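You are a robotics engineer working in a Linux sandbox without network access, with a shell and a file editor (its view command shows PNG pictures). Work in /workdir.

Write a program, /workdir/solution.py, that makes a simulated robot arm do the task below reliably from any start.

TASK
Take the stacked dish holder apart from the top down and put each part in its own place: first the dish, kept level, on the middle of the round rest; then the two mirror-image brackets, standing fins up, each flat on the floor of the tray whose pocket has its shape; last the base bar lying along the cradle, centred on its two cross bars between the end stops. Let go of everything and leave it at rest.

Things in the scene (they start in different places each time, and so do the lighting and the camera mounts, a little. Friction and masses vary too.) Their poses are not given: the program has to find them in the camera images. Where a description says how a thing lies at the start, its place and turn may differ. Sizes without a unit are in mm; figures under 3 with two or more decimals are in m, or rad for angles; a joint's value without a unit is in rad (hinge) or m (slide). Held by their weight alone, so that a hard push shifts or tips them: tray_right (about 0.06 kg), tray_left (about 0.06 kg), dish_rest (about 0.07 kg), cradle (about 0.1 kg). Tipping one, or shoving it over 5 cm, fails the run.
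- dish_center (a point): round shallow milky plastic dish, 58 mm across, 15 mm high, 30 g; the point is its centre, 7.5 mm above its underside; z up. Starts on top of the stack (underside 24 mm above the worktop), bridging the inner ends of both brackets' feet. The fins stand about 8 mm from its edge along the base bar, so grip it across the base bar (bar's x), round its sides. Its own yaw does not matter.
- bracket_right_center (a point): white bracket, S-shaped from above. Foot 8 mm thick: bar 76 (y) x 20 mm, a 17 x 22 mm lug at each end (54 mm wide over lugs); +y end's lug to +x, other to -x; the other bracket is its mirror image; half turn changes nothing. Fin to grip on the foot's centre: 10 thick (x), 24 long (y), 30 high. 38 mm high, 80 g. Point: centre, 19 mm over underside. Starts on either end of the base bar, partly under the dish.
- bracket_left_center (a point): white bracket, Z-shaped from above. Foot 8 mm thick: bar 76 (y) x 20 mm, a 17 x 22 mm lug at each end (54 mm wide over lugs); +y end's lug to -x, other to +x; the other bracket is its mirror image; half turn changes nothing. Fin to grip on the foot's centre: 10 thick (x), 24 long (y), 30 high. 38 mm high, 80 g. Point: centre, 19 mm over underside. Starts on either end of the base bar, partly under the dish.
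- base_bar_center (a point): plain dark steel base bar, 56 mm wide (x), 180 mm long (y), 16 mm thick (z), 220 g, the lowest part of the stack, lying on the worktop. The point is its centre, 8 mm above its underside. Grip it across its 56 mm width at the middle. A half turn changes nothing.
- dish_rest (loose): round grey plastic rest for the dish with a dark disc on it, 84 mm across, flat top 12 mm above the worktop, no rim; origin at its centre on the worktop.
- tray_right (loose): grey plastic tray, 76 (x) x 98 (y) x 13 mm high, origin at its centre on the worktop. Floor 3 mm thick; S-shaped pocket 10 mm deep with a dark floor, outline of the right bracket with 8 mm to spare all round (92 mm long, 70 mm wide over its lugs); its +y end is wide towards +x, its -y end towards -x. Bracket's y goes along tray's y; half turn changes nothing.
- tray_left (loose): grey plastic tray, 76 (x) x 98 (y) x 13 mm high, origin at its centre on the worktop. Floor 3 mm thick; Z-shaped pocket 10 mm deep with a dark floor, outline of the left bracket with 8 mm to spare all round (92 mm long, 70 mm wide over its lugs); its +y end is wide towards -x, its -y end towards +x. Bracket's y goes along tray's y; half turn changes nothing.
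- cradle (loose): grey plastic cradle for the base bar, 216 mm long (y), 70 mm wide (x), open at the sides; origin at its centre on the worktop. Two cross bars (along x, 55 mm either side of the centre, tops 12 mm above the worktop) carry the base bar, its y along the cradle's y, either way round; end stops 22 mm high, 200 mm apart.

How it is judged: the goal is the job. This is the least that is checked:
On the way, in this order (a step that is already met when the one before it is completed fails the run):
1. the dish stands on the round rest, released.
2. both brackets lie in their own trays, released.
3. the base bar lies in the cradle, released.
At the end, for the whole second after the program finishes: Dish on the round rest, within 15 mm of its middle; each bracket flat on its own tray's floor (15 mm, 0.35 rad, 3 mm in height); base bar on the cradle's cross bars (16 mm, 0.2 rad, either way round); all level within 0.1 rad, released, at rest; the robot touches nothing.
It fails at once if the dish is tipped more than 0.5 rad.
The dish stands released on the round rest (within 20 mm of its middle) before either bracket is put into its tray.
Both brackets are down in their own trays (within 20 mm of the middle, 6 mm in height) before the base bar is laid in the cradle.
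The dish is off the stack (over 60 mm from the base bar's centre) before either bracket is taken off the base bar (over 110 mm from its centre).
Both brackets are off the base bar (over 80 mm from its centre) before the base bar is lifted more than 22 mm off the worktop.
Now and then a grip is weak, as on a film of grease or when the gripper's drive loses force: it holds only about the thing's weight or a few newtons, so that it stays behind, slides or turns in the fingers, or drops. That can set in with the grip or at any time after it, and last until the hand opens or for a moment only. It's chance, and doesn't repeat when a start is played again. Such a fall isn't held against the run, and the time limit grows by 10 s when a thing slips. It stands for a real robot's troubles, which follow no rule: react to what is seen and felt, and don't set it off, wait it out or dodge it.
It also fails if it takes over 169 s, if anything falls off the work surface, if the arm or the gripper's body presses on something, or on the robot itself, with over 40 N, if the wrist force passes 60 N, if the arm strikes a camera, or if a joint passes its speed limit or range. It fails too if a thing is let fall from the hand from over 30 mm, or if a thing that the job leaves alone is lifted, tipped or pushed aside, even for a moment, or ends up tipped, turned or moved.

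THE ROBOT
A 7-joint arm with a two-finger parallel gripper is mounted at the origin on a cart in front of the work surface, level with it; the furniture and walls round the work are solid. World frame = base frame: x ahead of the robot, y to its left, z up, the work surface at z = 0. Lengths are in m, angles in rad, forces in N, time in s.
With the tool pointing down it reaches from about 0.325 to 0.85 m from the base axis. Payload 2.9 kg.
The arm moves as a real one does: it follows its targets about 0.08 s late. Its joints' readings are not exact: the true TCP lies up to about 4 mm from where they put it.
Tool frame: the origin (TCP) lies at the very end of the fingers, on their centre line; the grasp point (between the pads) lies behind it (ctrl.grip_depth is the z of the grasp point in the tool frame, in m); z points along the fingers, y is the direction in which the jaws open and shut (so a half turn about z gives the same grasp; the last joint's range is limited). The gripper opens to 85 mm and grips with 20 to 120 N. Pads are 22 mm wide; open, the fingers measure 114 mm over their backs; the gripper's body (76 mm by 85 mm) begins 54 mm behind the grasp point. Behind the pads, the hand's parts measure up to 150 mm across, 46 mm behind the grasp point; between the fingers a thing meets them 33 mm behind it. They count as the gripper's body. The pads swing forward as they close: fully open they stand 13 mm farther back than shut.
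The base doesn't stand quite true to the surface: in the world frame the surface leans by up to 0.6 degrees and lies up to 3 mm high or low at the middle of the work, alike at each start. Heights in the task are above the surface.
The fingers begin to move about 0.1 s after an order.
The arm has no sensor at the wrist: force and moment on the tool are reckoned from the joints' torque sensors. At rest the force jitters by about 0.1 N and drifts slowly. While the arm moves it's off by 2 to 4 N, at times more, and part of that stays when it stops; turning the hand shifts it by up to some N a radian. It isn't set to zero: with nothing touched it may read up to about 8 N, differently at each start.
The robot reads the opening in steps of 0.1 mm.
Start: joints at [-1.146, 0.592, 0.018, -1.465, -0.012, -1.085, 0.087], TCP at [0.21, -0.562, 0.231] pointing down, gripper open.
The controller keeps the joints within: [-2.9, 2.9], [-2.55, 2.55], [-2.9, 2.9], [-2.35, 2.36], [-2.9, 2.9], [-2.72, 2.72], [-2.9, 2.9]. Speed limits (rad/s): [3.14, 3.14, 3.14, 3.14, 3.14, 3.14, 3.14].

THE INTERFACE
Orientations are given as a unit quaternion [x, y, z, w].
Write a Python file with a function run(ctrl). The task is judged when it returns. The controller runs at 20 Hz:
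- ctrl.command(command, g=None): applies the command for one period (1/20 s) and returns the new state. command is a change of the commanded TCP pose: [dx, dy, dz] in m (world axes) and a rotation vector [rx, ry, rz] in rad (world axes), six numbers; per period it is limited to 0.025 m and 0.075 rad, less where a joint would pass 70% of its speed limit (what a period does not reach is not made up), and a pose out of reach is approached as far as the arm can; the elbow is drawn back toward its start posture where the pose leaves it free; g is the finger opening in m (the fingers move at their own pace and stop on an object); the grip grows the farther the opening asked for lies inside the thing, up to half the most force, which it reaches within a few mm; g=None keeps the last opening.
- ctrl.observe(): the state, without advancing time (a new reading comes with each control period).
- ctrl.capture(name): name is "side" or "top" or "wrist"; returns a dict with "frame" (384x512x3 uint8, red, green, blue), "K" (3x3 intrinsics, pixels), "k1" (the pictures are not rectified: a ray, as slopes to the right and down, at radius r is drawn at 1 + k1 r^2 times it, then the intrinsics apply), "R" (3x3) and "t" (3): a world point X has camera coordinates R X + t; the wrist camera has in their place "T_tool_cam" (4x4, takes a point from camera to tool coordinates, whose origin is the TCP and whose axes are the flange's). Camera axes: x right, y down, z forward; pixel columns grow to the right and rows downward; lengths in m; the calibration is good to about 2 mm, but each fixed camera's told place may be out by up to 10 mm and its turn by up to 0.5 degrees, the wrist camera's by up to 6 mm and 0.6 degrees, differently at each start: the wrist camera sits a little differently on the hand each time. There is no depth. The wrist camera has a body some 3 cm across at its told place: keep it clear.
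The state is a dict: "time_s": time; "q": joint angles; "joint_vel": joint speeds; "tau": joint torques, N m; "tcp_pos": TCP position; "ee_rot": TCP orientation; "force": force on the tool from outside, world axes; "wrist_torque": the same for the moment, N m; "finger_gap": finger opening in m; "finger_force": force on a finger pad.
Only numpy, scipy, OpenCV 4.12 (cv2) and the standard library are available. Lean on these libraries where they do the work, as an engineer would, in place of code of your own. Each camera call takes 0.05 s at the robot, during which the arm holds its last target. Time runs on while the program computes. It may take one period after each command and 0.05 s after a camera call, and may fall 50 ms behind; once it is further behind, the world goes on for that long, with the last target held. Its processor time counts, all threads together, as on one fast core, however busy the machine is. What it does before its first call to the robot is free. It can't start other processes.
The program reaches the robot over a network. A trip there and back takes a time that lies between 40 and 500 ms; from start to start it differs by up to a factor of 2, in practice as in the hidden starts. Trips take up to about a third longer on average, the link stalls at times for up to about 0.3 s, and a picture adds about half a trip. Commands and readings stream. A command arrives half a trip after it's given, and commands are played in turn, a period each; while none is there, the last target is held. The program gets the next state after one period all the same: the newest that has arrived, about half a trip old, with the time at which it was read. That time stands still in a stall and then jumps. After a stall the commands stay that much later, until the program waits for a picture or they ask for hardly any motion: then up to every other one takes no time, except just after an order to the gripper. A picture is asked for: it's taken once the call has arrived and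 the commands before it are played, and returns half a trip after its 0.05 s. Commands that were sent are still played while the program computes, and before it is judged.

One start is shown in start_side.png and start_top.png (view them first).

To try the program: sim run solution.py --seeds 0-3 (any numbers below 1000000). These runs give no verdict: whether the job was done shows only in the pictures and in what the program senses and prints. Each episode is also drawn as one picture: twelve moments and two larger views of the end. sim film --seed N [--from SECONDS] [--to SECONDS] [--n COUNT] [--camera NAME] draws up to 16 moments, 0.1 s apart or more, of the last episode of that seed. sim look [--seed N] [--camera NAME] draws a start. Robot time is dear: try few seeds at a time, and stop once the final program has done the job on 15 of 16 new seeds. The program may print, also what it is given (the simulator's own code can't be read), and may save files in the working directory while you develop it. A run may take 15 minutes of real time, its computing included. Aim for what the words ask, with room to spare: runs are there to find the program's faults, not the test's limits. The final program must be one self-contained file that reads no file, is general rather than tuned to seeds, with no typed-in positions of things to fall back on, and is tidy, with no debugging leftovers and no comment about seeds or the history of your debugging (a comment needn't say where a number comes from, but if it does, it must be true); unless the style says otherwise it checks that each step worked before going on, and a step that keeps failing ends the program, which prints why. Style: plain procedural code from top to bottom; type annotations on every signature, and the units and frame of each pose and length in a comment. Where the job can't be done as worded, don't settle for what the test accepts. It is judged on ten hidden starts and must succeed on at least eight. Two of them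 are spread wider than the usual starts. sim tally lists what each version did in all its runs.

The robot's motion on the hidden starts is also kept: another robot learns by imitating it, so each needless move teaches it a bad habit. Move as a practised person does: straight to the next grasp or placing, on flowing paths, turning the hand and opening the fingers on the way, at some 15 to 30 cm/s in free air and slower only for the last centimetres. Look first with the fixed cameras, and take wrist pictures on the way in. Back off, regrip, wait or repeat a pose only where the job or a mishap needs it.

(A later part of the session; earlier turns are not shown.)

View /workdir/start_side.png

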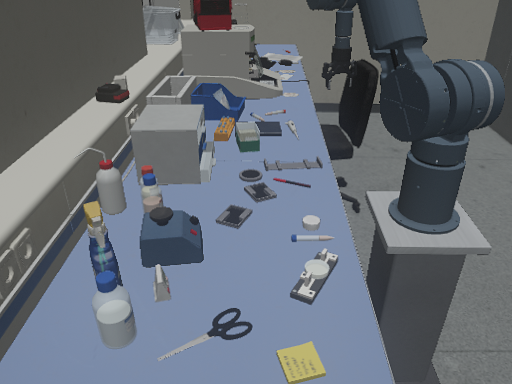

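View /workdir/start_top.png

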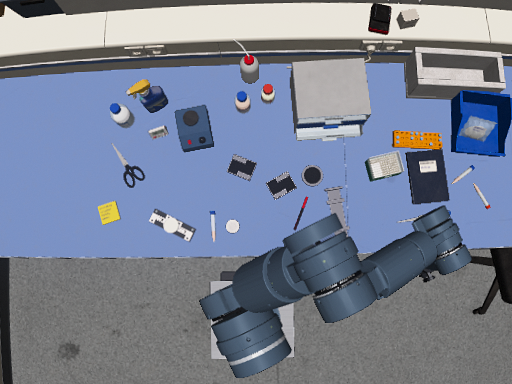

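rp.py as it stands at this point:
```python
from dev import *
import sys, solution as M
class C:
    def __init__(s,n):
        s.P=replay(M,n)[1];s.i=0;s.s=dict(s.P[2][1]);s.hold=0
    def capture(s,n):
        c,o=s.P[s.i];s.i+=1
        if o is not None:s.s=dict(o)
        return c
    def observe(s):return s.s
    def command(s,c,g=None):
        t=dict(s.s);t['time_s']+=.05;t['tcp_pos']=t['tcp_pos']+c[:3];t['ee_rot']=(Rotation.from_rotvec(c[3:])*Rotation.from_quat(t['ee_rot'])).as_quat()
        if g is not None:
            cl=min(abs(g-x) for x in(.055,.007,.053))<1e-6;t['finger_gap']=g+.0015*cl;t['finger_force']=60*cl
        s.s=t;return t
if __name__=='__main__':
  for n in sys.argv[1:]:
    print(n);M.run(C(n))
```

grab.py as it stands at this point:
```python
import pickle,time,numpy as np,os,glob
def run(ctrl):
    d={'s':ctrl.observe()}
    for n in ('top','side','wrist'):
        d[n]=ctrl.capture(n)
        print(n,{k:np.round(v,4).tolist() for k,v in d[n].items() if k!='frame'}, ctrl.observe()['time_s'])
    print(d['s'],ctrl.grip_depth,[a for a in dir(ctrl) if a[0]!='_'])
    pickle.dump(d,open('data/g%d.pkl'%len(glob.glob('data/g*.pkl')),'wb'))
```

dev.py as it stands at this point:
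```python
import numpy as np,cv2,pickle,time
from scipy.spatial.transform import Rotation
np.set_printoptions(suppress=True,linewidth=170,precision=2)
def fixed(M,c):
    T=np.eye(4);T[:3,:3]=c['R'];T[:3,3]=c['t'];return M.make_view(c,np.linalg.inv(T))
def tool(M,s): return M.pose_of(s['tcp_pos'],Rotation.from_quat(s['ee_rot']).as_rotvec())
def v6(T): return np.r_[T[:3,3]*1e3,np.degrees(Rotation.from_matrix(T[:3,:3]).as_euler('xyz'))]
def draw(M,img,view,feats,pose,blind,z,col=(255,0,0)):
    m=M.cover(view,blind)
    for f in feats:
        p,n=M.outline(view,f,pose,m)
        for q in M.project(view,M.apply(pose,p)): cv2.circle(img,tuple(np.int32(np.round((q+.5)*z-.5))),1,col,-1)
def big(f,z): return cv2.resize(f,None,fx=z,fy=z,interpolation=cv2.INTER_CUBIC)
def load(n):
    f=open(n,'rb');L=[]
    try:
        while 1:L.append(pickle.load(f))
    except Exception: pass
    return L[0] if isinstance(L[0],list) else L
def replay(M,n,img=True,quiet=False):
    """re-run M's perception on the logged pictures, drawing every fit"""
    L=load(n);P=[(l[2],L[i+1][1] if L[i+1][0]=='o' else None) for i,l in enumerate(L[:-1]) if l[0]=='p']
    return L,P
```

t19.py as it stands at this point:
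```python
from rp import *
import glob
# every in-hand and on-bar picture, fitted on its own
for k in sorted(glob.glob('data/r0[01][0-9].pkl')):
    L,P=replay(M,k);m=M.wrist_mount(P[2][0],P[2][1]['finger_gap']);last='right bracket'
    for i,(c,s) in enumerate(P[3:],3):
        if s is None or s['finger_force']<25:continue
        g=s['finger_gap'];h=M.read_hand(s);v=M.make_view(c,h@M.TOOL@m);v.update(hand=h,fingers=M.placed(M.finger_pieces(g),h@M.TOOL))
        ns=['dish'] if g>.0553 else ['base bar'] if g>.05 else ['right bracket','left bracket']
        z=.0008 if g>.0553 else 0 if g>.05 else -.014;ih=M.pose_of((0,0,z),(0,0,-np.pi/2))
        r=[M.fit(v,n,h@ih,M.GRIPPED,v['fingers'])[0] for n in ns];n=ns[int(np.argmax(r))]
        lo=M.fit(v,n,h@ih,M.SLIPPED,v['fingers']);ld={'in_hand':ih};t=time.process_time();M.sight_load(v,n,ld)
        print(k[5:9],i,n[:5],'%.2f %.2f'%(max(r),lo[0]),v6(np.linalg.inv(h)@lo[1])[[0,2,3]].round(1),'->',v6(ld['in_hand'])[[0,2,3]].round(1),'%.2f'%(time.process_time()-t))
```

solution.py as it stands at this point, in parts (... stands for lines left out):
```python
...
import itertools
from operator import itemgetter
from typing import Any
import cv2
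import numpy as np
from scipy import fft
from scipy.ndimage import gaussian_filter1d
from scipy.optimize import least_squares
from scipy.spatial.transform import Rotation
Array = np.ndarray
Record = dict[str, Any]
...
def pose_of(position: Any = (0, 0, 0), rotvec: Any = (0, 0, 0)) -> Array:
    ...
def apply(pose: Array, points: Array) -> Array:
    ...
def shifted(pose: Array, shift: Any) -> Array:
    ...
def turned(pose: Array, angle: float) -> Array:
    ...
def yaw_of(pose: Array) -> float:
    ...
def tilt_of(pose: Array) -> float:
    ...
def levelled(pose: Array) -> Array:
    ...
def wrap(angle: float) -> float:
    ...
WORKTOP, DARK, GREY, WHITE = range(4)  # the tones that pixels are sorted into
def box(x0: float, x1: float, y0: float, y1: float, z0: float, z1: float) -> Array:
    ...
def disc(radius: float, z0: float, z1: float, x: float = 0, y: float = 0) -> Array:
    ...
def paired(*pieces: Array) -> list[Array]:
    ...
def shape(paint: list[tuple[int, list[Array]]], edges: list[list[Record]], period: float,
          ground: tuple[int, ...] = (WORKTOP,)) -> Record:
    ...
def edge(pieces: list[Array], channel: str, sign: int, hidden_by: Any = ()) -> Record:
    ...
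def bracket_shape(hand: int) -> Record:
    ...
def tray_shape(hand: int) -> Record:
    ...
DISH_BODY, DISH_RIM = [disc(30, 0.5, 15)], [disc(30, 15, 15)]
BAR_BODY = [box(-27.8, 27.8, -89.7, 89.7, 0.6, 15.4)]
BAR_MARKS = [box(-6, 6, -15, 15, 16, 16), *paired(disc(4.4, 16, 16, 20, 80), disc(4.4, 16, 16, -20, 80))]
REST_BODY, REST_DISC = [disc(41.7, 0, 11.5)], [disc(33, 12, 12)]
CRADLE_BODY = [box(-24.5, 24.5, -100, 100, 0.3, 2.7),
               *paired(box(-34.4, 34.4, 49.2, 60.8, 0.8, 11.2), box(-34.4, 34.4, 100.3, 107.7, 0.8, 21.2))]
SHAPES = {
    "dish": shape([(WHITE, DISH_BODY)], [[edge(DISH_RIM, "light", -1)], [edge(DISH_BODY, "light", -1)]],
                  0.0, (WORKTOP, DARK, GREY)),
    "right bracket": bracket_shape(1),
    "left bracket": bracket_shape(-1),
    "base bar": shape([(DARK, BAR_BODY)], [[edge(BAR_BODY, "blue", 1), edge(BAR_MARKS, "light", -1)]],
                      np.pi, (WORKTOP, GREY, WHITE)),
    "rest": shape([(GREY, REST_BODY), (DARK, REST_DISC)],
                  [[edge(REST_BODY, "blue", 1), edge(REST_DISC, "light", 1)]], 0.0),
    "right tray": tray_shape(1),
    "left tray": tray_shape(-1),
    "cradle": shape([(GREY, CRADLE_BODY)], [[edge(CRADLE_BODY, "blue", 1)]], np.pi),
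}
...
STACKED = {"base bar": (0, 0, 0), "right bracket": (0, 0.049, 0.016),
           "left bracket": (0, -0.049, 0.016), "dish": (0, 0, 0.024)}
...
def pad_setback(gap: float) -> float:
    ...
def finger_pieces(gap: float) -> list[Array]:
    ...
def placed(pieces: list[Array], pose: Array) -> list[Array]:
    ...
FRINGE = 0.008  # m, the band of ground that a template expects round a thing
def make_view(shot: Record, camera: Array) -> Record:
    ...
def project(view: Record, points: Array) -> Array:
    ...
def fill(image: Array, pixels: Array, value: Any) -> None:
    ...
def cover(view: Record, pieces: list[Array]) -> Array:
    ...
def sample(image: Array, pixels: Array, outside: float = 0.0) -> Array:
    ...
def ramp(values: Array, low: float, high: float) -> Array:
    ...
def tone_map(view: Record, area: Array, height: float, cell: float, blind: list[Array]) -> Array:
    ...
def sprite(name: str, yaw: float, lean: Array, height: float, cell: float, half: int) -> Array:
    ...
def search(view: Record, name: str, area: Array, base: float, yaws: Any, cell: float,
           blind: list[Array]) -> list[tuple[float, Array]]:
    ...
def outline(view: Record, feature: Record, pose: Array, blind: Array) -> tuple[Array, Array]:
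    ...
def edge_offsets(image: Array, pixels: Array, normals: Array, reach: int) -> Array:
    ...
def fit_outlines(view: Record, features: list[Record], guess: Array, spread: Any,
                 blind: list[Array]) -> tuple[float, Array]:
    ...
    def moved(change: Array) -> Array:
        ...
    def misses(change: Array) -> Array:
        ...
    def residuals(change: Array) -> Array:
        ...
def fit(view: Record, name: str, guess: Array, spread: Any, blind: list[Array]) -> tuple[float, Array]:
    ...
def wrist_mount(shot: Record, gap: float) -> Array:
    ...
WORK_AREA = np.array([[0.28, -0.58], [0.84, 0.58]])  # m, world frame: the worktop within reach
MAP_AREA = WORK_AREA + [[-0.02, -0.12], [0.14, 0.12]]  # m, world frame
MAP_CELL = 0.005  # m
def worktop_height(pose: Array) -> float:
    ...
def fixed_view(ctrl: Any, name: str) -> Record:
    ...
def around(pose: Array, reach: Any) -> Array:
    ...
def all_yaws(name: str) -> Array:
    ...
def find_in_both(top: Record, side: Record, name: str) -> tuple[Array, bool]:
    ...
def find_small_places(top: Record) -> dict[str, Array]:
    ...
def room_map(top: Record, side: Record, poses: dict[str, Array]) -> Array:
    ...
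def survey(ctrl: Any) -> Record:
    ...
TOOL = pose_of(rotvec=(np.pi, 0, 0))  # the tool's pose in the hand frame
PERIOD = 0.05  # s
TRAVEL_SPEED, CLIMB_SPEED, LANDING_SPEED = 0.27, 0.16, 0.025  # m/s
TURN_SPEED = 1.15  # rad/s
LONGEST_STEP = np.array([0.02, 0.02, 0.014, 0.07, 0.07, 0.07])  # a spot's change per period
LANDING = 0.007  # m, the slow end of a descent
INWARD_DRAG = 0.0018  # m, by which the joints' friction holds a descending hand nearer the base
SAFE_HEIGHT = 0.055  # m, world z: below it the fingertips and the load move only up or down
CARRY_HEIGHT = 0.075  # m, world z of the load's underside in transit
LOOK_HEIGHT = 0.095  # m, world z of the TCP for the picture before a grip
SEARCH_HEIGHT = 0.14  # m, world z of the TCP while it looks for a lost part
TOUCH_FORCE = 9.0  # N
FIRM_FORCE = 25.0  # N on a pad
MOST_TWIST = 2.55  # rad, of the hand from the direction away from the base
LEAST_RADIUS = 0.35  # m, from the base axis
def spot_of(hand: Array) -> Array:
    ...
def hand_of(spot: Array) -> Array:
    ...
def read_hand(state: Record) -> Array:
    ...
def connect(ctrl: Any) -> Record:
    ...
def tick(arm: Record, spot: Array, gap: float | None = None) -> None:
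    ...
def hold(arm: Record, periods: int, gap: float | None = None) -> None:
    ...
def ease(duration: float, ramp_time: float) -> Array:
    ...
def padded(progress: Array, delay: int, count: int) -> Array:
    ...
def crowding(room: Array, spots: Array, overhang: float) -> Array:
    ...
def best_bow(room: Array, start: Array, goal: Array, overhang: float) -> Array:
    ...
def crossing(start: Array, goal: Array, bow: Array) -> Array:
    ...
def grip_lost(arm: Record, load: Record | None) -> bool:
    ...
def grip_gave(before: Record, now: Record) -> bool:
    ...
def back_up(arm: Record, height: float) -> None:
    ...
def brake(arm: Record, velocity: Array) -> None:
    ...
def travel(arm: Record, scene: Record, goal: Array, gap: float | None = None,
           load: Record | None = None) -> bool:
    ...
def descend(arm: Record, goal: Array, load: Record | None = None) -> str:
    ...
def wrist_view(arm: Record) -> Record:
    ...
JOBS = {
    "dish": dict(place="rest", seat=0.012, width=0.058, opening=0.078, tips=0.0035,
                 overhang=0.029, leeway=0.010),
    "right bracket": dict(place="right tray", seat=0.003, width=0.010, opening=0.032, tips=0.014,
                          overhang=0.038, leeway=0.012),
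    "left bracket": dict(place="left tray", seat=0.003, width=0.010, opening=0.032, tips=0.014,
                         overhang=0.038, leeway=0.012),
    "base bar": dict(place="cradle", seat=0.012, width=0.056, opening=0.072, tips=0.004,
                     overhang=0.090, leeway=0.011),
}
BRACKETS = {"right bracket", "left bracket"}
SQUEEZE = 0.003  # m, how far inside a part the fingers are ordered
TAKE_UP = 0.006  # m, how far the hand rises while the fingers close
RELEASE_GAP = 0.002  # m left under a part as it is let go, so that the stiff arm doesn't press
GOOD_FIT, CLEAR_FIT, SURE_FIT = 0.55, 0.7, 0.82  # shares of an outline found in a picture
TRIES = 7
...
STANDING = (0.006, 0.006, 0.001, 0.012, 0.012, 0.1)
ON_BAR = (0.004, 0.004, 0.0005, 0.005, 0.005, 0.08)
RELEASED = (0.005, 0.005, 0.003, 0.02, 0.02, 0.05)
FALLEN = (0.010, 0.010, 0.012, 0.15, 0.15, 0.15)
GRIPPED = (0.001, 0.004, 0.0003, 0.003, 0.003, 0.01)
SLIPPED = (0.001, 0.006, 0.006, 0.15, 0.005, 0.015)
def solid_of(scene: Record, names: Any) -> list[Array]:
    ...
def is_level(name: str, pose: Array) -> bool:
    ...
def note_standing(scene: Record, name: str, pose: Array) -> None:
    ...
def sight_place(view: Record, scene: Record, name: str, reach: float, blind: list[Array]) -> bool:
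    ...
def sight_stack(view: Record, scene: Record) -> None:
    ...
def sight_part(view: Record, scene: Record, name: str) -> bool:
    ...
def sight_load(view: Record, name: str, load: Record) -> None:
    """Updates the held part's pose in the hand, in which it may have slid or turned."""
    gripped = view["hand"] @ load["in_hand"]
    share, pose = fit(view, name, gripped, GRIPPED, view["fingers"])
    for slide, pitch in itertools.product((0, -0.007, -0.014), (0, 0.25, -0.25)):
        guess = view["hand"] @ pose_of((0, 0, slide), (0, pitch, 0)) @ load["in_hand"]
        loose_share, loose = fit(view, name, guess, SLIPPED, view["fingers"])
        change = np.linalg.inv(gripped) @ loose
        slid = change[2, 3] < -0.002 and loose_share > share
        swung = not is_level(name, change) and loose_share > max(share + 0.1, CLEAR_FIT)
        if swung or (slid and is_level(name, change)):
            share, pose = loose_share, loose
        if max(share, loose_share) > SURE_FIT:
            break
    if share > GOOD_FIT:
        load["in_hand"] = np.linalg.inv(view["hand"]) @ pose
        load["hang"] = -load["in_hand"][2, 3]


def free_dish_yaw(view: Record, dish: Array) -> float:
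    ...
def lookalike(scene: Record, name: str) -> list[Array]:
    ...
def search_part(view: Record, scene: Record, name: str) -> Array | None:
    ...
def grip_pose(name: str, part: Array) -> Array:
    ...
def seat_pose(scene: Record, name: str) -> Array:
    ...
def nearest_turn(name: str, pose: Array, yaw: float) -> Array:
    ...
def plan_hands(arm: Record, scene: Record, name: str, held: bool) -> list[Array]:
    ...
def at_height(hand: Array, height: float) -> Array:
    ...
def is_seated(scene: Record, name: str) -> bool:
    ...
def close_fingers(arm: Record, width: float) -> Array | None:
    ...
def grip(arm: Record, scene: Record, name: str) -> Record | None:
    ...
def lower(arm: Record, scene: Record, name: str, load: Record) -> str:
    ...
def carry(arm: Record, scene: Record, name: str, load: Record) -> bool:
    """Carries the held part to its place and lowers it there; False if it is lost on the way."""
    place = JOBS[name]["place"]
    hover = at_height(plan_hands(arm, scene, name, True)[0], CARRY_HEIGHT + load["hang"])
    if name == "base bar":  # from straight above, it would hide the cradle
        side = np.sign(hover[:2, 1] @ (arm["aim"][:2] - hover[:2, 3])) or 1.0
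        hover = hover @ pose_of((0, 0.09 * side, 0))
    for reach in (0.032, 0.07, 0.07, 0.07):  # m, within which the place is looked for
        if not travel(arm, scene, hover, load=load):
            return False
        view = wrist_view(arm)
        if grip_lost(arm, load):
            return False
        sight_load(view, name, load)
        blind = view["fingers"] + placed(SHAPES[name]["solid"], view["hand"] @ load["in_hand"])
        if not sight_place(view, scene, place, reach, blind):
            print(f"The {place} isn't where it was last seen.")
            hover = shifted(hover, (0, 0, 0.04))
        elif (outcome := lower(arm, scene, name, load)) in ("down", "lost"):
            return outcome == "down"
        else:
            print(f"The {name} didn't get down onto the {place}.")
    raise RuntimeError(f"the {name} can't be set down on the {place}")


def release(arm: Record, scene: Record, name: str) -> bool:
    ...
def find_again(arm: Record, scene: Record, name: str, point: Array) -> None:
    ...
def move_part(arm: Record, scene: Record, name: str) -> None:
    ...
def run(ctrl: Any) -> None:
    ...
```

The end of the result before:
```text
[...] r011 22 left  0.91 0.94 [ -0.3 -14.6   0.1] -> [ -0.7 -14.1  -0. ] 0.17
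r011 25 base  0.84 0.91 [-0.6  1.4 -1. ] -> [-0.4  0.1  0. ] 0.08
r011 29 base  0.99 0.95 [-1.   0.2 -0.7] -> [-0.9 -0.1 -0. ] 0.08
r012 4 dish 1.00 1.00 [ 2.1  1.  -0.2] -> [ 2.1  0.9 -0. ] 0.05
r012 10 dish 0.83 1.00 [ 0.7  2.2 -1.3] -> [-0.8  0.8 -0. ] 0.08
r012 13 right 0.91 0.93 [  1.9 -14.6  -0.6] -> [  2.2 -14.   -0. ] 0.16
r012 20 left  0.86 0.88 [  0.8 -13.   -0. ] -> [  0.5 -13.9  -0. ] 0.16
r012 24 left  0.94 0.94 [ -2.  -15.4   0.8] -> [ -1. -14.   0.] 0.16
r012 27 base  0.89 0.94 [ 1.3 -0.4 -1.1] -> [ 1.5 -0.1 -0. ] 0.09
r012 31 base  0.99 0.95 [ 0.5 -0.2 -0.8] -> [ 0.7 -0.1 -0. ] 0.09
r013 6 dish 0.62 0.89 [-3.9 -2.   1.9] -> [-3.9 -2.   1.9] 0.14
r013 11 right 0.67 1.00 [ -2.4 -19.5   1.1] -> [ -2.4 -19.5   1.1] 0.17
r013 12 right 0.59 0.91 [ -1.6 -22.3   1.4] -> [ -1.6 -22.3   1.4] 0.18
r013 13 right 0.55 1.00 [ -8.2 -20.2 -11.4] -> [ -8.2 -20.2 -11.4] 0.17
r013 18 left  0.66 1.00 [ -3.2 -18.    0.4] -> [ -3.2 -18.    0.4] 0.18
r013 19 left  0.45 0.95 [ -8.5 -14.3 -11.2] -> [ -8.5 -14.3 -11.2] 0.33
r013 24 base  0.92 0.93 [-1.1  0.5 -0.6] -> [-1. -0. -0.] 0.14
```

```bash
cd /workdir; python3 - <<'E'
exec(open('ed.py').read())
rep("        if max(share, loose_share) > SURE_FIT:\n","        if max(share, loose_share) > (CLEAR_FIT if is_level(name, change) else SURE_FIT):\n")
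save()
E
python3 - <<'E'
from rp import *
import glob
for k in sorted(glob.glob('data/r0[01][0-9].pkl')):
    L,P=replay(M,k);X=np.array(P[2][0]['T_tool_cam']);print(k,*[((M.wrist_mount(P[i][0],P[i][1]['finger_gap'])-X)[:3,3]*1e3).round(1) for i in (2,3)])
E
cat > trace.txt <<'E'


_fit = fit
def fit(view, n, guess, spread, blind):
    r = _fit(view, n, guess, spread, blind)
    k = [k for k, v in globals().items() if v is spread][0]
    T = np.linalg.inv(view['hand']) @ r[1] if k in ('GRIPPED', 'SLIPPED') else r[1]
    print('   ', n, k, round(r[0], 2), np.round(np.r_[T[:3, 3] * 1e3, np.degrees(Rotation.from_matrix(T[:3, :3]).as_euler('xyz'))], 1).tolist())
    return r
E
cat solution.py trace.txt wrap.txt > devrun.py; sim run devrun.py --seeds 110; awk 'length>110{print FNR": "length}' solution.py
```

```text
data/r001.pkl [-0.1 -0.5 -4. ] [-0.1 -0.5 -4.3]
data/r002.pkl [ 5.1 -0.9  0.2] [ 5.3 -1.   0. ]
data/r003.pkl [ 0.3 -0.6  3. ] [ 0.3 -0.6  3. ]
data/r004.pkl [-3.2 -1.7 -2.3] [-3.  -1.6 -2.4]
data/r005.pkl [2.1 2.  2.2] [2.2 2.  1.9]
data/r006.pkl [ 0.7 -2.6  2.2] [ 0.7 -2.6  2.2]
data/r007.pkl [ 0.4 -2.2  5.1] [ 0.6 -2.2  5.1]
data/r008.pkl [0.9 1.2 1.8] [1.  1.2 1.7]
data/r009.pkl [ 4.6 -1.7 -3.5] [ 4.6 -1.6 -2.8]
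data/r010.pkl [-2.9 -0.   0.8] [-2.9  0.   0.8]
data/r011.pkl [-2.9 -0.   0.8] [-2.9  0.   0.8]
data/r012.pkl [-0.6  5.   4.3] [-0.4  5.1  4.2]
data/r013.pkl [ 3.8 -0.3  3.8] [ 3.9 -0.3  3.7]
seed 110: ran (40.72 s, 0.42 s of it while the program computed)
  peaks (forces smoothed over 0.04 s; joint_speed as a share of its limit): {'wrist_N': 20.42, 'joint_speed': 0.3}
  printed:
    data/r014.pkl
        base bar STANDING 0.94 [541.2, -259.7, -1.1, -0.1, 0.0, -27.7]
        dish ON_BAR 0.91 [542.7, -259.0, 22.8, -0.1, 0.1, -27.2]
        dish GRIPPED 1.0 [0.1, -0.0, 0.6, -0.0, -0.0, -90.0]
        dish SLIPPED 1.0 [0.6, -0.1, 1.2, 0.3, -0.1, -90.0]
        rest STANDING 1.0 [566.6, 117.3, -2.8, 0.0, 0.1, -0.4]
        dish RELEASED 1.0 [566.7, 117.0, 9.4, 0.5, -0.4, 152.8]
    The dish is in its place after 10.4 s.
        base bar STANDING 0.99 [540.0, -260.1, -1.3, -0.2, 0.0, -27.9]
        right bracket ON_BAR 0.94 [563.5, -215.9, 14.5, -0.2, 0.0, -29.2]
        right bracket GRIPPED 1.0 [-1.6, 0.1, -14.4, 0.0, 0.0, -89.9]
        right bracket SLIPPED 1.0 [-1.3, 0.1, -15.5, 1.7, -0.0, -90.0]
        right tray STANDING 1.0 [607.9, -26.3, -2.6, 0.0, -0.0, 173.3]
        right bracket RELEASED 1.0 [607.8, -28.0, 0.8, 0.5, 0.0, 173.2]
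    The right bracket is in its place after 19.2 s.
        base bar STANDING 0.88 [541.8, -258.1, -1.4, -0.2, 0.1, -27.8]
        left bracket ON_BAR 0.98 [518.7, -302.7, 14.7, -0.2, 0.1, -28.3]
        left bracket GRIPPED 0.99 [0.8, 0.0, -14.4, 0.0, -0.0, -90.1]
        left bracket SLIPPED 0.99 [1.3, -0.1, -14.3, 1.1, 0.0, -90.1]
        left tray STANDING 1.0 [453.2, -131.9, -0.5, -0.0, 0.0, 12.2]
        left bracket RELEASED 0.99 [454.0, -133.3, 2.7, 0.5, -0.1, -167.9]
    The left bracket is in its place after 27.9 s.
        base bar RELEASED 1.0 [540.4, -260.2, -1.9, -0.2, 0.1, -27.9]
        base bar GRIPPED 0.85 [-0.7, 0.0, 0.1, -0.0, -0.0, -90.0]
        base bar SLIPPED 0.92 [-0.9, 0.0, 0.7, -0.7, -0.0, -90.0]
        cradle STANDING 0.91 [473.9, 321.2, -2.7, 0.1, -0.1, 96.7]
        base bar RELEASED 0.71 [473.4, 321.9, 8.3, -0.5, -0.0, -83.2]
    The base bar is in its place after 38.0 s.
seed 110 drawn, picture: /workdir/pics/film_35_110.png
1 run
```

```bash
cd /workdir; cat > injC.txt <<'E'


_tick, _n = tick, set()
def tick(arm, spot, gap=None):
    down = spot[2] < arm['aim'][2] - 1e-4
    _tick(arm, spot, gap)
    s = arm['state']; key = (round(spot[0] * 25), round(spot[1] * 25))
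    if down and s['finger_force'] > 25 and spot[2] < (.045, .024, .03, .02)[len(_n) % 4] and not any(abs(a - key[0]) + abs(b - key[1]) < 2 for a, b in _n):
        _n.add(key); arm['state'] = dict(s, finger_force=5.0)
E
cat solution.py injC.txt > devC.py; sim run devC.py --seeds 13; sim run solution.py --seeds 200-215 | grep -v "printed\|drawn"
```

```text
seed 13: ran (44.81 s, 1.04 s of it while the program computed)
  peaks (forces smoothed over 0.04 s; joint_speed as a share of its limit): {'wrist_N': 11.65, 'joint_speed': 0.33}
  printed:
    The dish shifted in the fingers.
    The dish is in its place after 10.4 s.
    The right bracket shifted in the fingers.
    The right bracket is in its place after 20.9 s.
    The left bracket shifted in the fingers.
    The left bracket is in its place after 30.9 s.
    The base bar shifted in the fingers.
    The base bar is in its place after 42.2 s.
seed 13 drawn, picture: /workdir/pics/film_36_13.png
1 run
seed 200: ran (46.72 s, 1.17 s of it while the program computed)
  peaks (forces smoothed over 0.04 s; joint_speed as a share of its limit): {'wrist_N': 10.75, 'joint_speed': 0.22}
    The dish is in its place after 12.4 s.
    The right bracket is in its place after 22.4 s.
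    The left bracket is in its place after 32.5 s.
    The base bar is in its place after 44.0 s.
seed 201: ran (45.82 s, 0.65 s of it while the program computed)
  peaks (forces smoothed over 0.04 s; joint_speed as a share of its limit): {'wrist_N': 15.94, 'joint_speed': 0.34}
    The dish is in its place after 12.3 s.
    The right bracket is in its place after 22.4 s.
    The left bracket is in its place after 32.6 s.
    The base bar is in its place after 43.2 s.
seed 202: ran (44.2 s, 0.67 s of it while the program computed)
  peaks (forces smoothed over 0.04 s; joint_speed as a share of its limit): {'wrist_N': 13.54, 'joint_speed': 0.27}
    The dish is in its place after 11.8 s.
    The right bracket is in its place after 21.4 s.
    The left bracket is in its place after 30.8 s.
    The base bar is in its place after 41.5 s.
seed 203: ran (44.83 s, 0.72 s of it while the program computed)
  peaks (forces smoothed over 0.04 s; joint_speed as a share of its limit): {'wrist_N': 12.87, 'joint_speed': 0.26}
    The dish is in its place after 11.7 s.
    The right bracket is in its place after 20.5 s.
    The left bracket is in its place after 31.0 s.
    The base bar is in its place after 42.2 s.
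seed 204: ran (46.03 s, 0.68 s of it while the program computed)
  peaks (forces smoothed over 0.04 s; joint_speed as a share of its limit): {'wrist_N': 15.86, 'joint_speed': 0.33}
    The dish is in its place after 12.5 s.
    The right bracket is in its place after 22.9 s.
    The left bracket is in its place after 32.3 s.
    The base bar is in its place after 43.3 s.
seed 205: ran (44.65 s, 0.78 s of it while the program computed)
  peaks (forces smoothed over 0.04 s; joint_speed as a share of its limit): {'wrist_N': 21.27, 'joint_speed': 0.3}
    The dish is in its place after 12.2 s.
    The right bracket is in its place after 22.5 s.
    The left bracket is in its place after 31.5 s.
    The cradle isn't where it was last seen.
    The cradle isn't where it was last seen.
    The cradle isn't where it was last seen.
    The cradle isn't where it was last seen.
    Stopped: the base bar can't be set down on the cradle.
seed 206: ran (42.44 s, 0.61 s of it while the program computed)
  peaks (forces smoothed over 0.04 s; joint_speed as a share of its limit): {'wrist_N': 14.17, 'joint_speed': 0.31}
    The dish is in its place after 11.0 s.
    The right bracket is in its place after 19.4 s.
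    The left bracket is in its place after 29.2 s.
    The base bar is in its place after 39.8 s.
seed 207: ran (42.62 s, 0.61 s of it while the program computed)
  peaks (forces smoothed over 0.04 s; joint_speed as a share of its limit): {'wrist_N': 19.31, 'joint_speed': 0.38}
    The dish is in its place after 11.5 s.
    The right bracket is in its place after 20.5 s.
    The left bracket is in its place after 29.7 s.
    The base bar is in its place after 40.0 s.
seed 208: ran (42.37 s, 0.72 s of it while the program computed)
  peaks (forces smoothed over 0.04 s; joint_speed as a share of its limit): {'wrist_N': 15.7, 'joint_speed': 0.29}
    The dish is in its place after 11.6 s.
    The right bracket is in its place after 20.3 s.
    The left bracket is in its place after 28.9 s.
    The base bar is in its place after 39.7 s.
seed 209: ran (44.27 s, 0.62 s of it while the program computed)
  peaks (forces smoothed over 0.04 s; joint_speed as a share of its limit): {'wrist_N': 18.54, 'joint_speed': 0.26}
    The dish is in its place after 9.4 s.
    The right bracket is in its place after 18.0 s.
    The left bracket slipped out of the fingers.
    The left bracket is in its place after 30.6 s.
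    The base bar is in its place after 41.6 s.
seed 210: ran (37.87 s, 0.57 s of it while the program computed)
  peaks (forces smoothed over 0.04 s; joint_speed as a share of its limit): {'wrist_N': 17.54, 'joint_speed': 0.24}
    The dish is in its place after 9.2 s.
    The right bracket is in its place after 17.9 s.
    The left bracket is in its place after 25.8 s.
    The base bar is in its place after 35.2 s.
seed 211: ran (43.48 s, 0.68 s of it while the program computed)
  peaks (forces smoothed over 0.04 s; joint_speed as a share of its limit): {'wrist_N': 14.93, 'joint_speed': 0.45}
    The dish is in its place after 11.3 s.
    The right bracket is in its place after 19.9 s.
    The left bracket is in its place after 29.7 s.
    The base bar is in its place after 40.8 s.
seed 212: ran (40.26 s, 0.84 s of it while the program computed)
  peaks (forces smoothed over 0.04 s; joint_speed as a share of its limit): {'wrist_N': 13.05, 'joint_speed': 0.35}
    The dish is in its place after 9.3 s.
    The right bracket is in its place after 18.7 s.
    The left bracket is in its place after 27.6 s.
    The base bar is in its place after 37.5 s.
seed 213: ran (39.44 s, 0.67 s of it while the program computed)
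  peaks (forces smoothed over 0.04 s; joint_speed as a share of its limit): {'wrist_N': 19.69, 'joint_speed': 0.31}
    The dish is in its place after 9.2 s.
    The right bracket is in its place after 18.0 s.
    The left bracket is in its place after 26.6 s.
    The base bar is in its place after 36.8 s.
seed 214: ran (45.54 s, 0.71 s of it while the program computed)
  peaks (forces smoothed over 0.04 s; joint_speed as a share of its limit): {'wrist_N': 16.2, 'joint_speed': 0.26}
    The dish is in its place after 12.8 s.
    The right bracket is in its place after 22.7 s.
    The left bracket is in its place after 32.3 s.
    The base bar is in its place after 42.9 s.
seed 215: ran (42.25 s, 0.62 s of it while the program computed)
  peaks (forces smoothed over 0.04 s; joint_speed as a share of its limit): {'wrist_N': 21.68, 'joint_speed': 0.45}
    The dish is in its place after 10.6 s.
    The right bracket is in its place after 19.9 s.
    The left bracket is in its place after 28.9 s.
    The base bar is in its place after 39.6 s.
16 run
```

```bash
cd /workdir; cp solution.py v2.py; sim run grab.py --seeds 205 >/dev/null; ls data/g*; sim film --seed 205 --n 1 | tail -1; cat > t20.py <<'E'
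from dev import *
import solution as M
g=pickle.load(open('data/g2.pkl','rb'));top,side=fixed(M,g['top']),fixed(M,g['side'])
for v in (top,side):
    for sc,q in M.search(v,'cradle',M.WORK_AREA,0,M.all_yaws('cradle'),.005,[])[:2]:
        print(round(sc,2),v6(q),[(round(r[0],2),v6(r[1])[[0,1,5]]) for r in [M.search(w,'cradle',M.around(q,(.01,.025) if w is v else (.03,.07)),0,M.yaw_of(q)+np.array([-.09,0,.09]),.004,[])[0] for w in(top,side)]])
print(v6(M.find_in_both(top,side,'cradle')[0]))
f=cv2.imread(__import__('glob').glob('pics/film_*_205.png')[0])[...,::-1];print(f.shape)
a=np.hstack([big(g[n]['frame'],1.5) for n in('top','side')]);b=np.zeros((450,1536,3),'u1');b[:,:1200]=f[675:1125]
cv2.imwrite('m.png',np.vstack([a,b])[...,::-1])
E
ls pics/*205*; python3 t20.py
```

View /workdir/m.png

```text
data/g0.pkl
data/g1.pkl
data/g2.pkl
picture: /workdir/pics/part_0_205.png
pics/film_52_205.png
pics/part_0_205.png
0.68 [ 470. -330.    0.    0.    0.   80.] [(0.69, array([ 472.  , -335.  ,   74.84])), (0.75, array([ 444., -304.,   80.]))]
0.62 [ 820. -390.    0.    0.    0.    0.] [(0.64, array([ 826., -387.,    0.])), (0.64, array([ 814.  , -460.  ,    5.16]))]
0.87 [ 425. -295.    0.    0.    0.   80.] [(0.65, array([ 455.  , -329.  ,   74.84])), (0.91, array([ 423.  , -300.  ,   74.84]))]
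0.72 [ 725. -265.    0.    0.    0.    0.] [(0.59, array([ 719., -291.,    0.])), (0.72, array([ 731.  , -270.  ,   -5.16]))]
[ 455.   -329.      0.      0.      0.     74.84]
(1125, 1200, 3)
```

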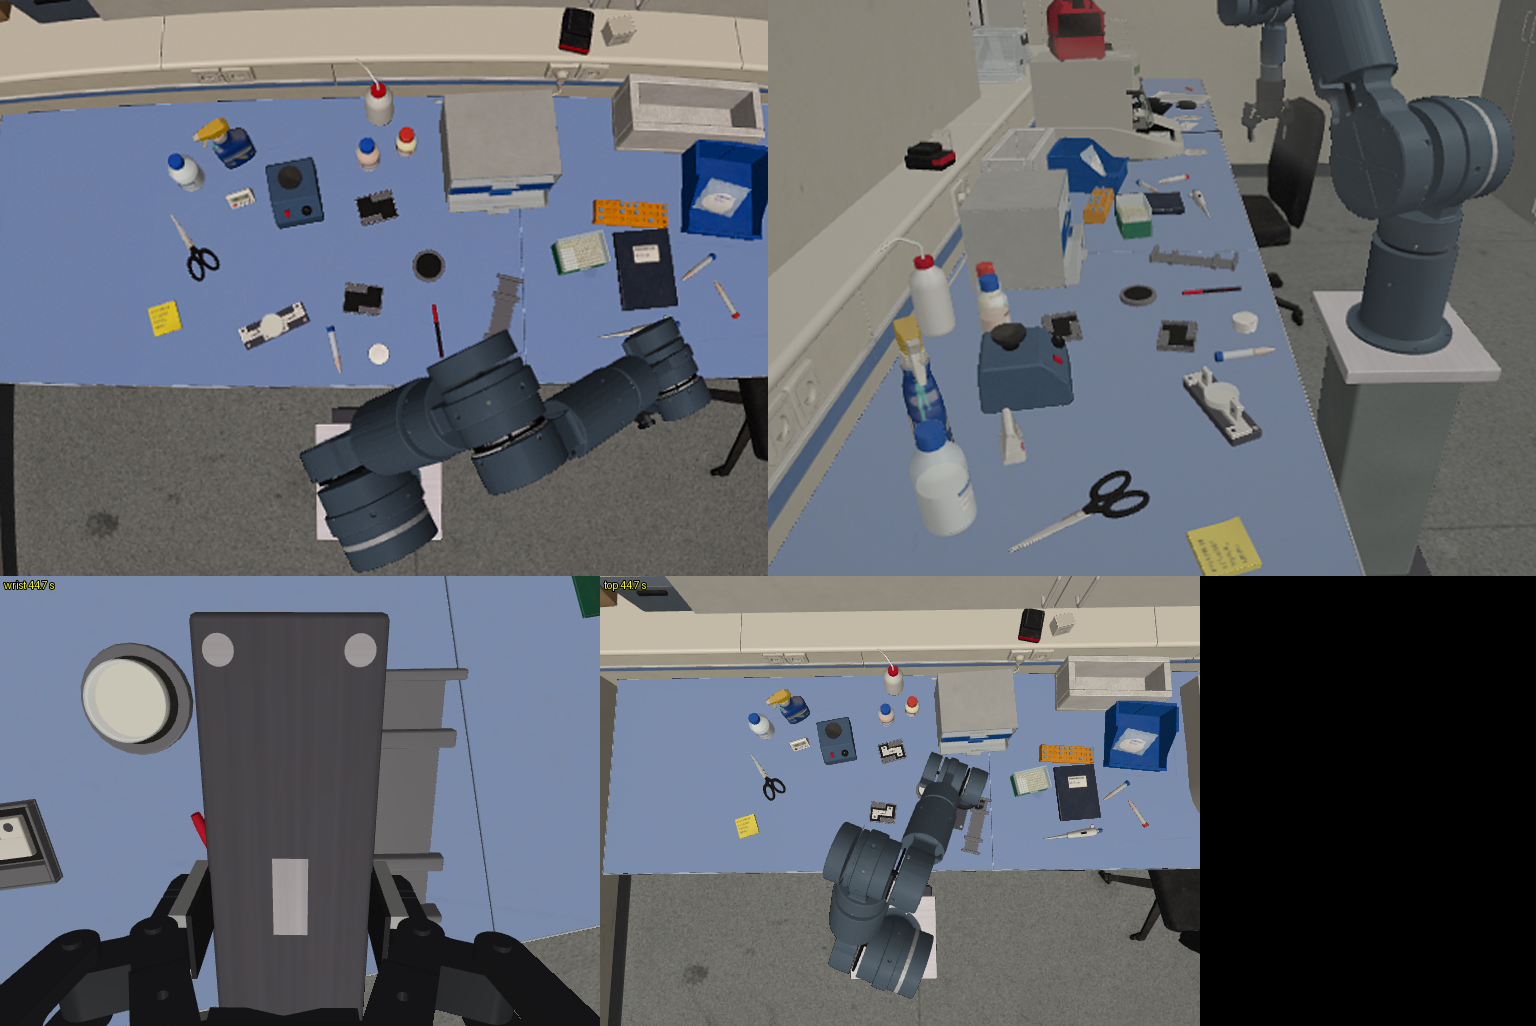

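```bash
cd /workdir; sed 's/for reach in (0.032, 0.07, 0.07, 0.07)/for reach in (0.032, 0.07)/' solution.py | cat - trace.txt wrap.txt > devrun.py; sim run devrun.py --seeds 205 | tail -14; cat > t21.py <<'E'
from dev import *
import solution as M
L,P=replay(M,'data/r015.pkl');m=M.wrist_mount(P[2][0],P[2][1]['finger_gap']);ims=[]
for c,s in P[-2:]:
    h=M.read_hand(s);v=M.make_view(c,h@M.TOOL@m);b=M.placed(M.finger_pieces(s['finger_gap']),h@M.TOOL)+M.placed(M.SHAPES['base bar']['solid'],h@M.pose_of(rotvec=(0,0,-np.pi/2)))
    g=M.pose_of((.445,-.32,0),(0,0,1.306));print(v6(h))
    R=M.search(v,'cradle',M.around(g,.07),0,1.306+np.linspace(-.15,.15,5),.003,b);im=big(c['frame'],2)
    for sc,q in R:
        sh,p=M.fit(v,'cradle',q,M.STANDING,b);print(round(sc,2),v6(q),round(sh,2),v6(p))
    draw(M,im,v,M.SHAPES['cradle']['edges'][0],M.fit(v,'cradle',R[0][1],M.STANDING,b)[1],b,2);ims.append(im)
cv2.imwrite('m.png',np.hstack(ims)[...,::-1])
E
python3 t21.py
```

View /workdir/m.png

```text
        left bracket RELEASED 1.0 [463.4, 41.7, 0.9, 0.2, -0.2, 172.5]
    The left bracket is in its place after 31.6 s.
        base bar RELEASED 1.0 [395.4, 268.0, -3.3, -0.0, 0.2, 24.3]
        base bar GRIPPED 0.97 [1.7, -0.2, 0.2, -0.0, -0.0, -90.2]
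        base bar SLIPPED 0.94 [1.5, -0.2, 0.8, -1.1, -0.0, -90.2]
        cradle STANDING 0.34 [433.6, -324.1, 0.1, 0.0, 0.0, 75.7]
    The cradle isn't where it was last seen.
        base bar GRIPPED 0.93 [1.7, -0.2, 0.1, -0.1, -0.0, -90.2]
        base bar SLIPPED 0.92 [1.5, -0.2, 0.8, -1.1, -0.0, -90.2]
        cradle STANDING 0.38 [441.4, -324.6, 0.4, 0.0, 0.2, 75.8]
    The cradle isn't where it was last seen.
    Stopped: the base bar can't be set down on the cradle.
seed 205 drawn, picture: /workdir/pics/film_54_205.png
1 run
[ 471.7  -238.54   75.21   -0.14   -0.05  -15.3 ]
0.48 [ 411.   -318.      0.      0.      0.     74.83] 0.99 [ 411.35 -318.42   -0.02    0.15    0.01   75.56]
[ 473.82 -237.49  118.5    -0.17   -0.38  -15.21]
0.53 [ 441.   -327.      0.      0.      0.     70.53] 0.37 [ 444.45 -325.39    0.38    0.06    0.24   75.87]
```

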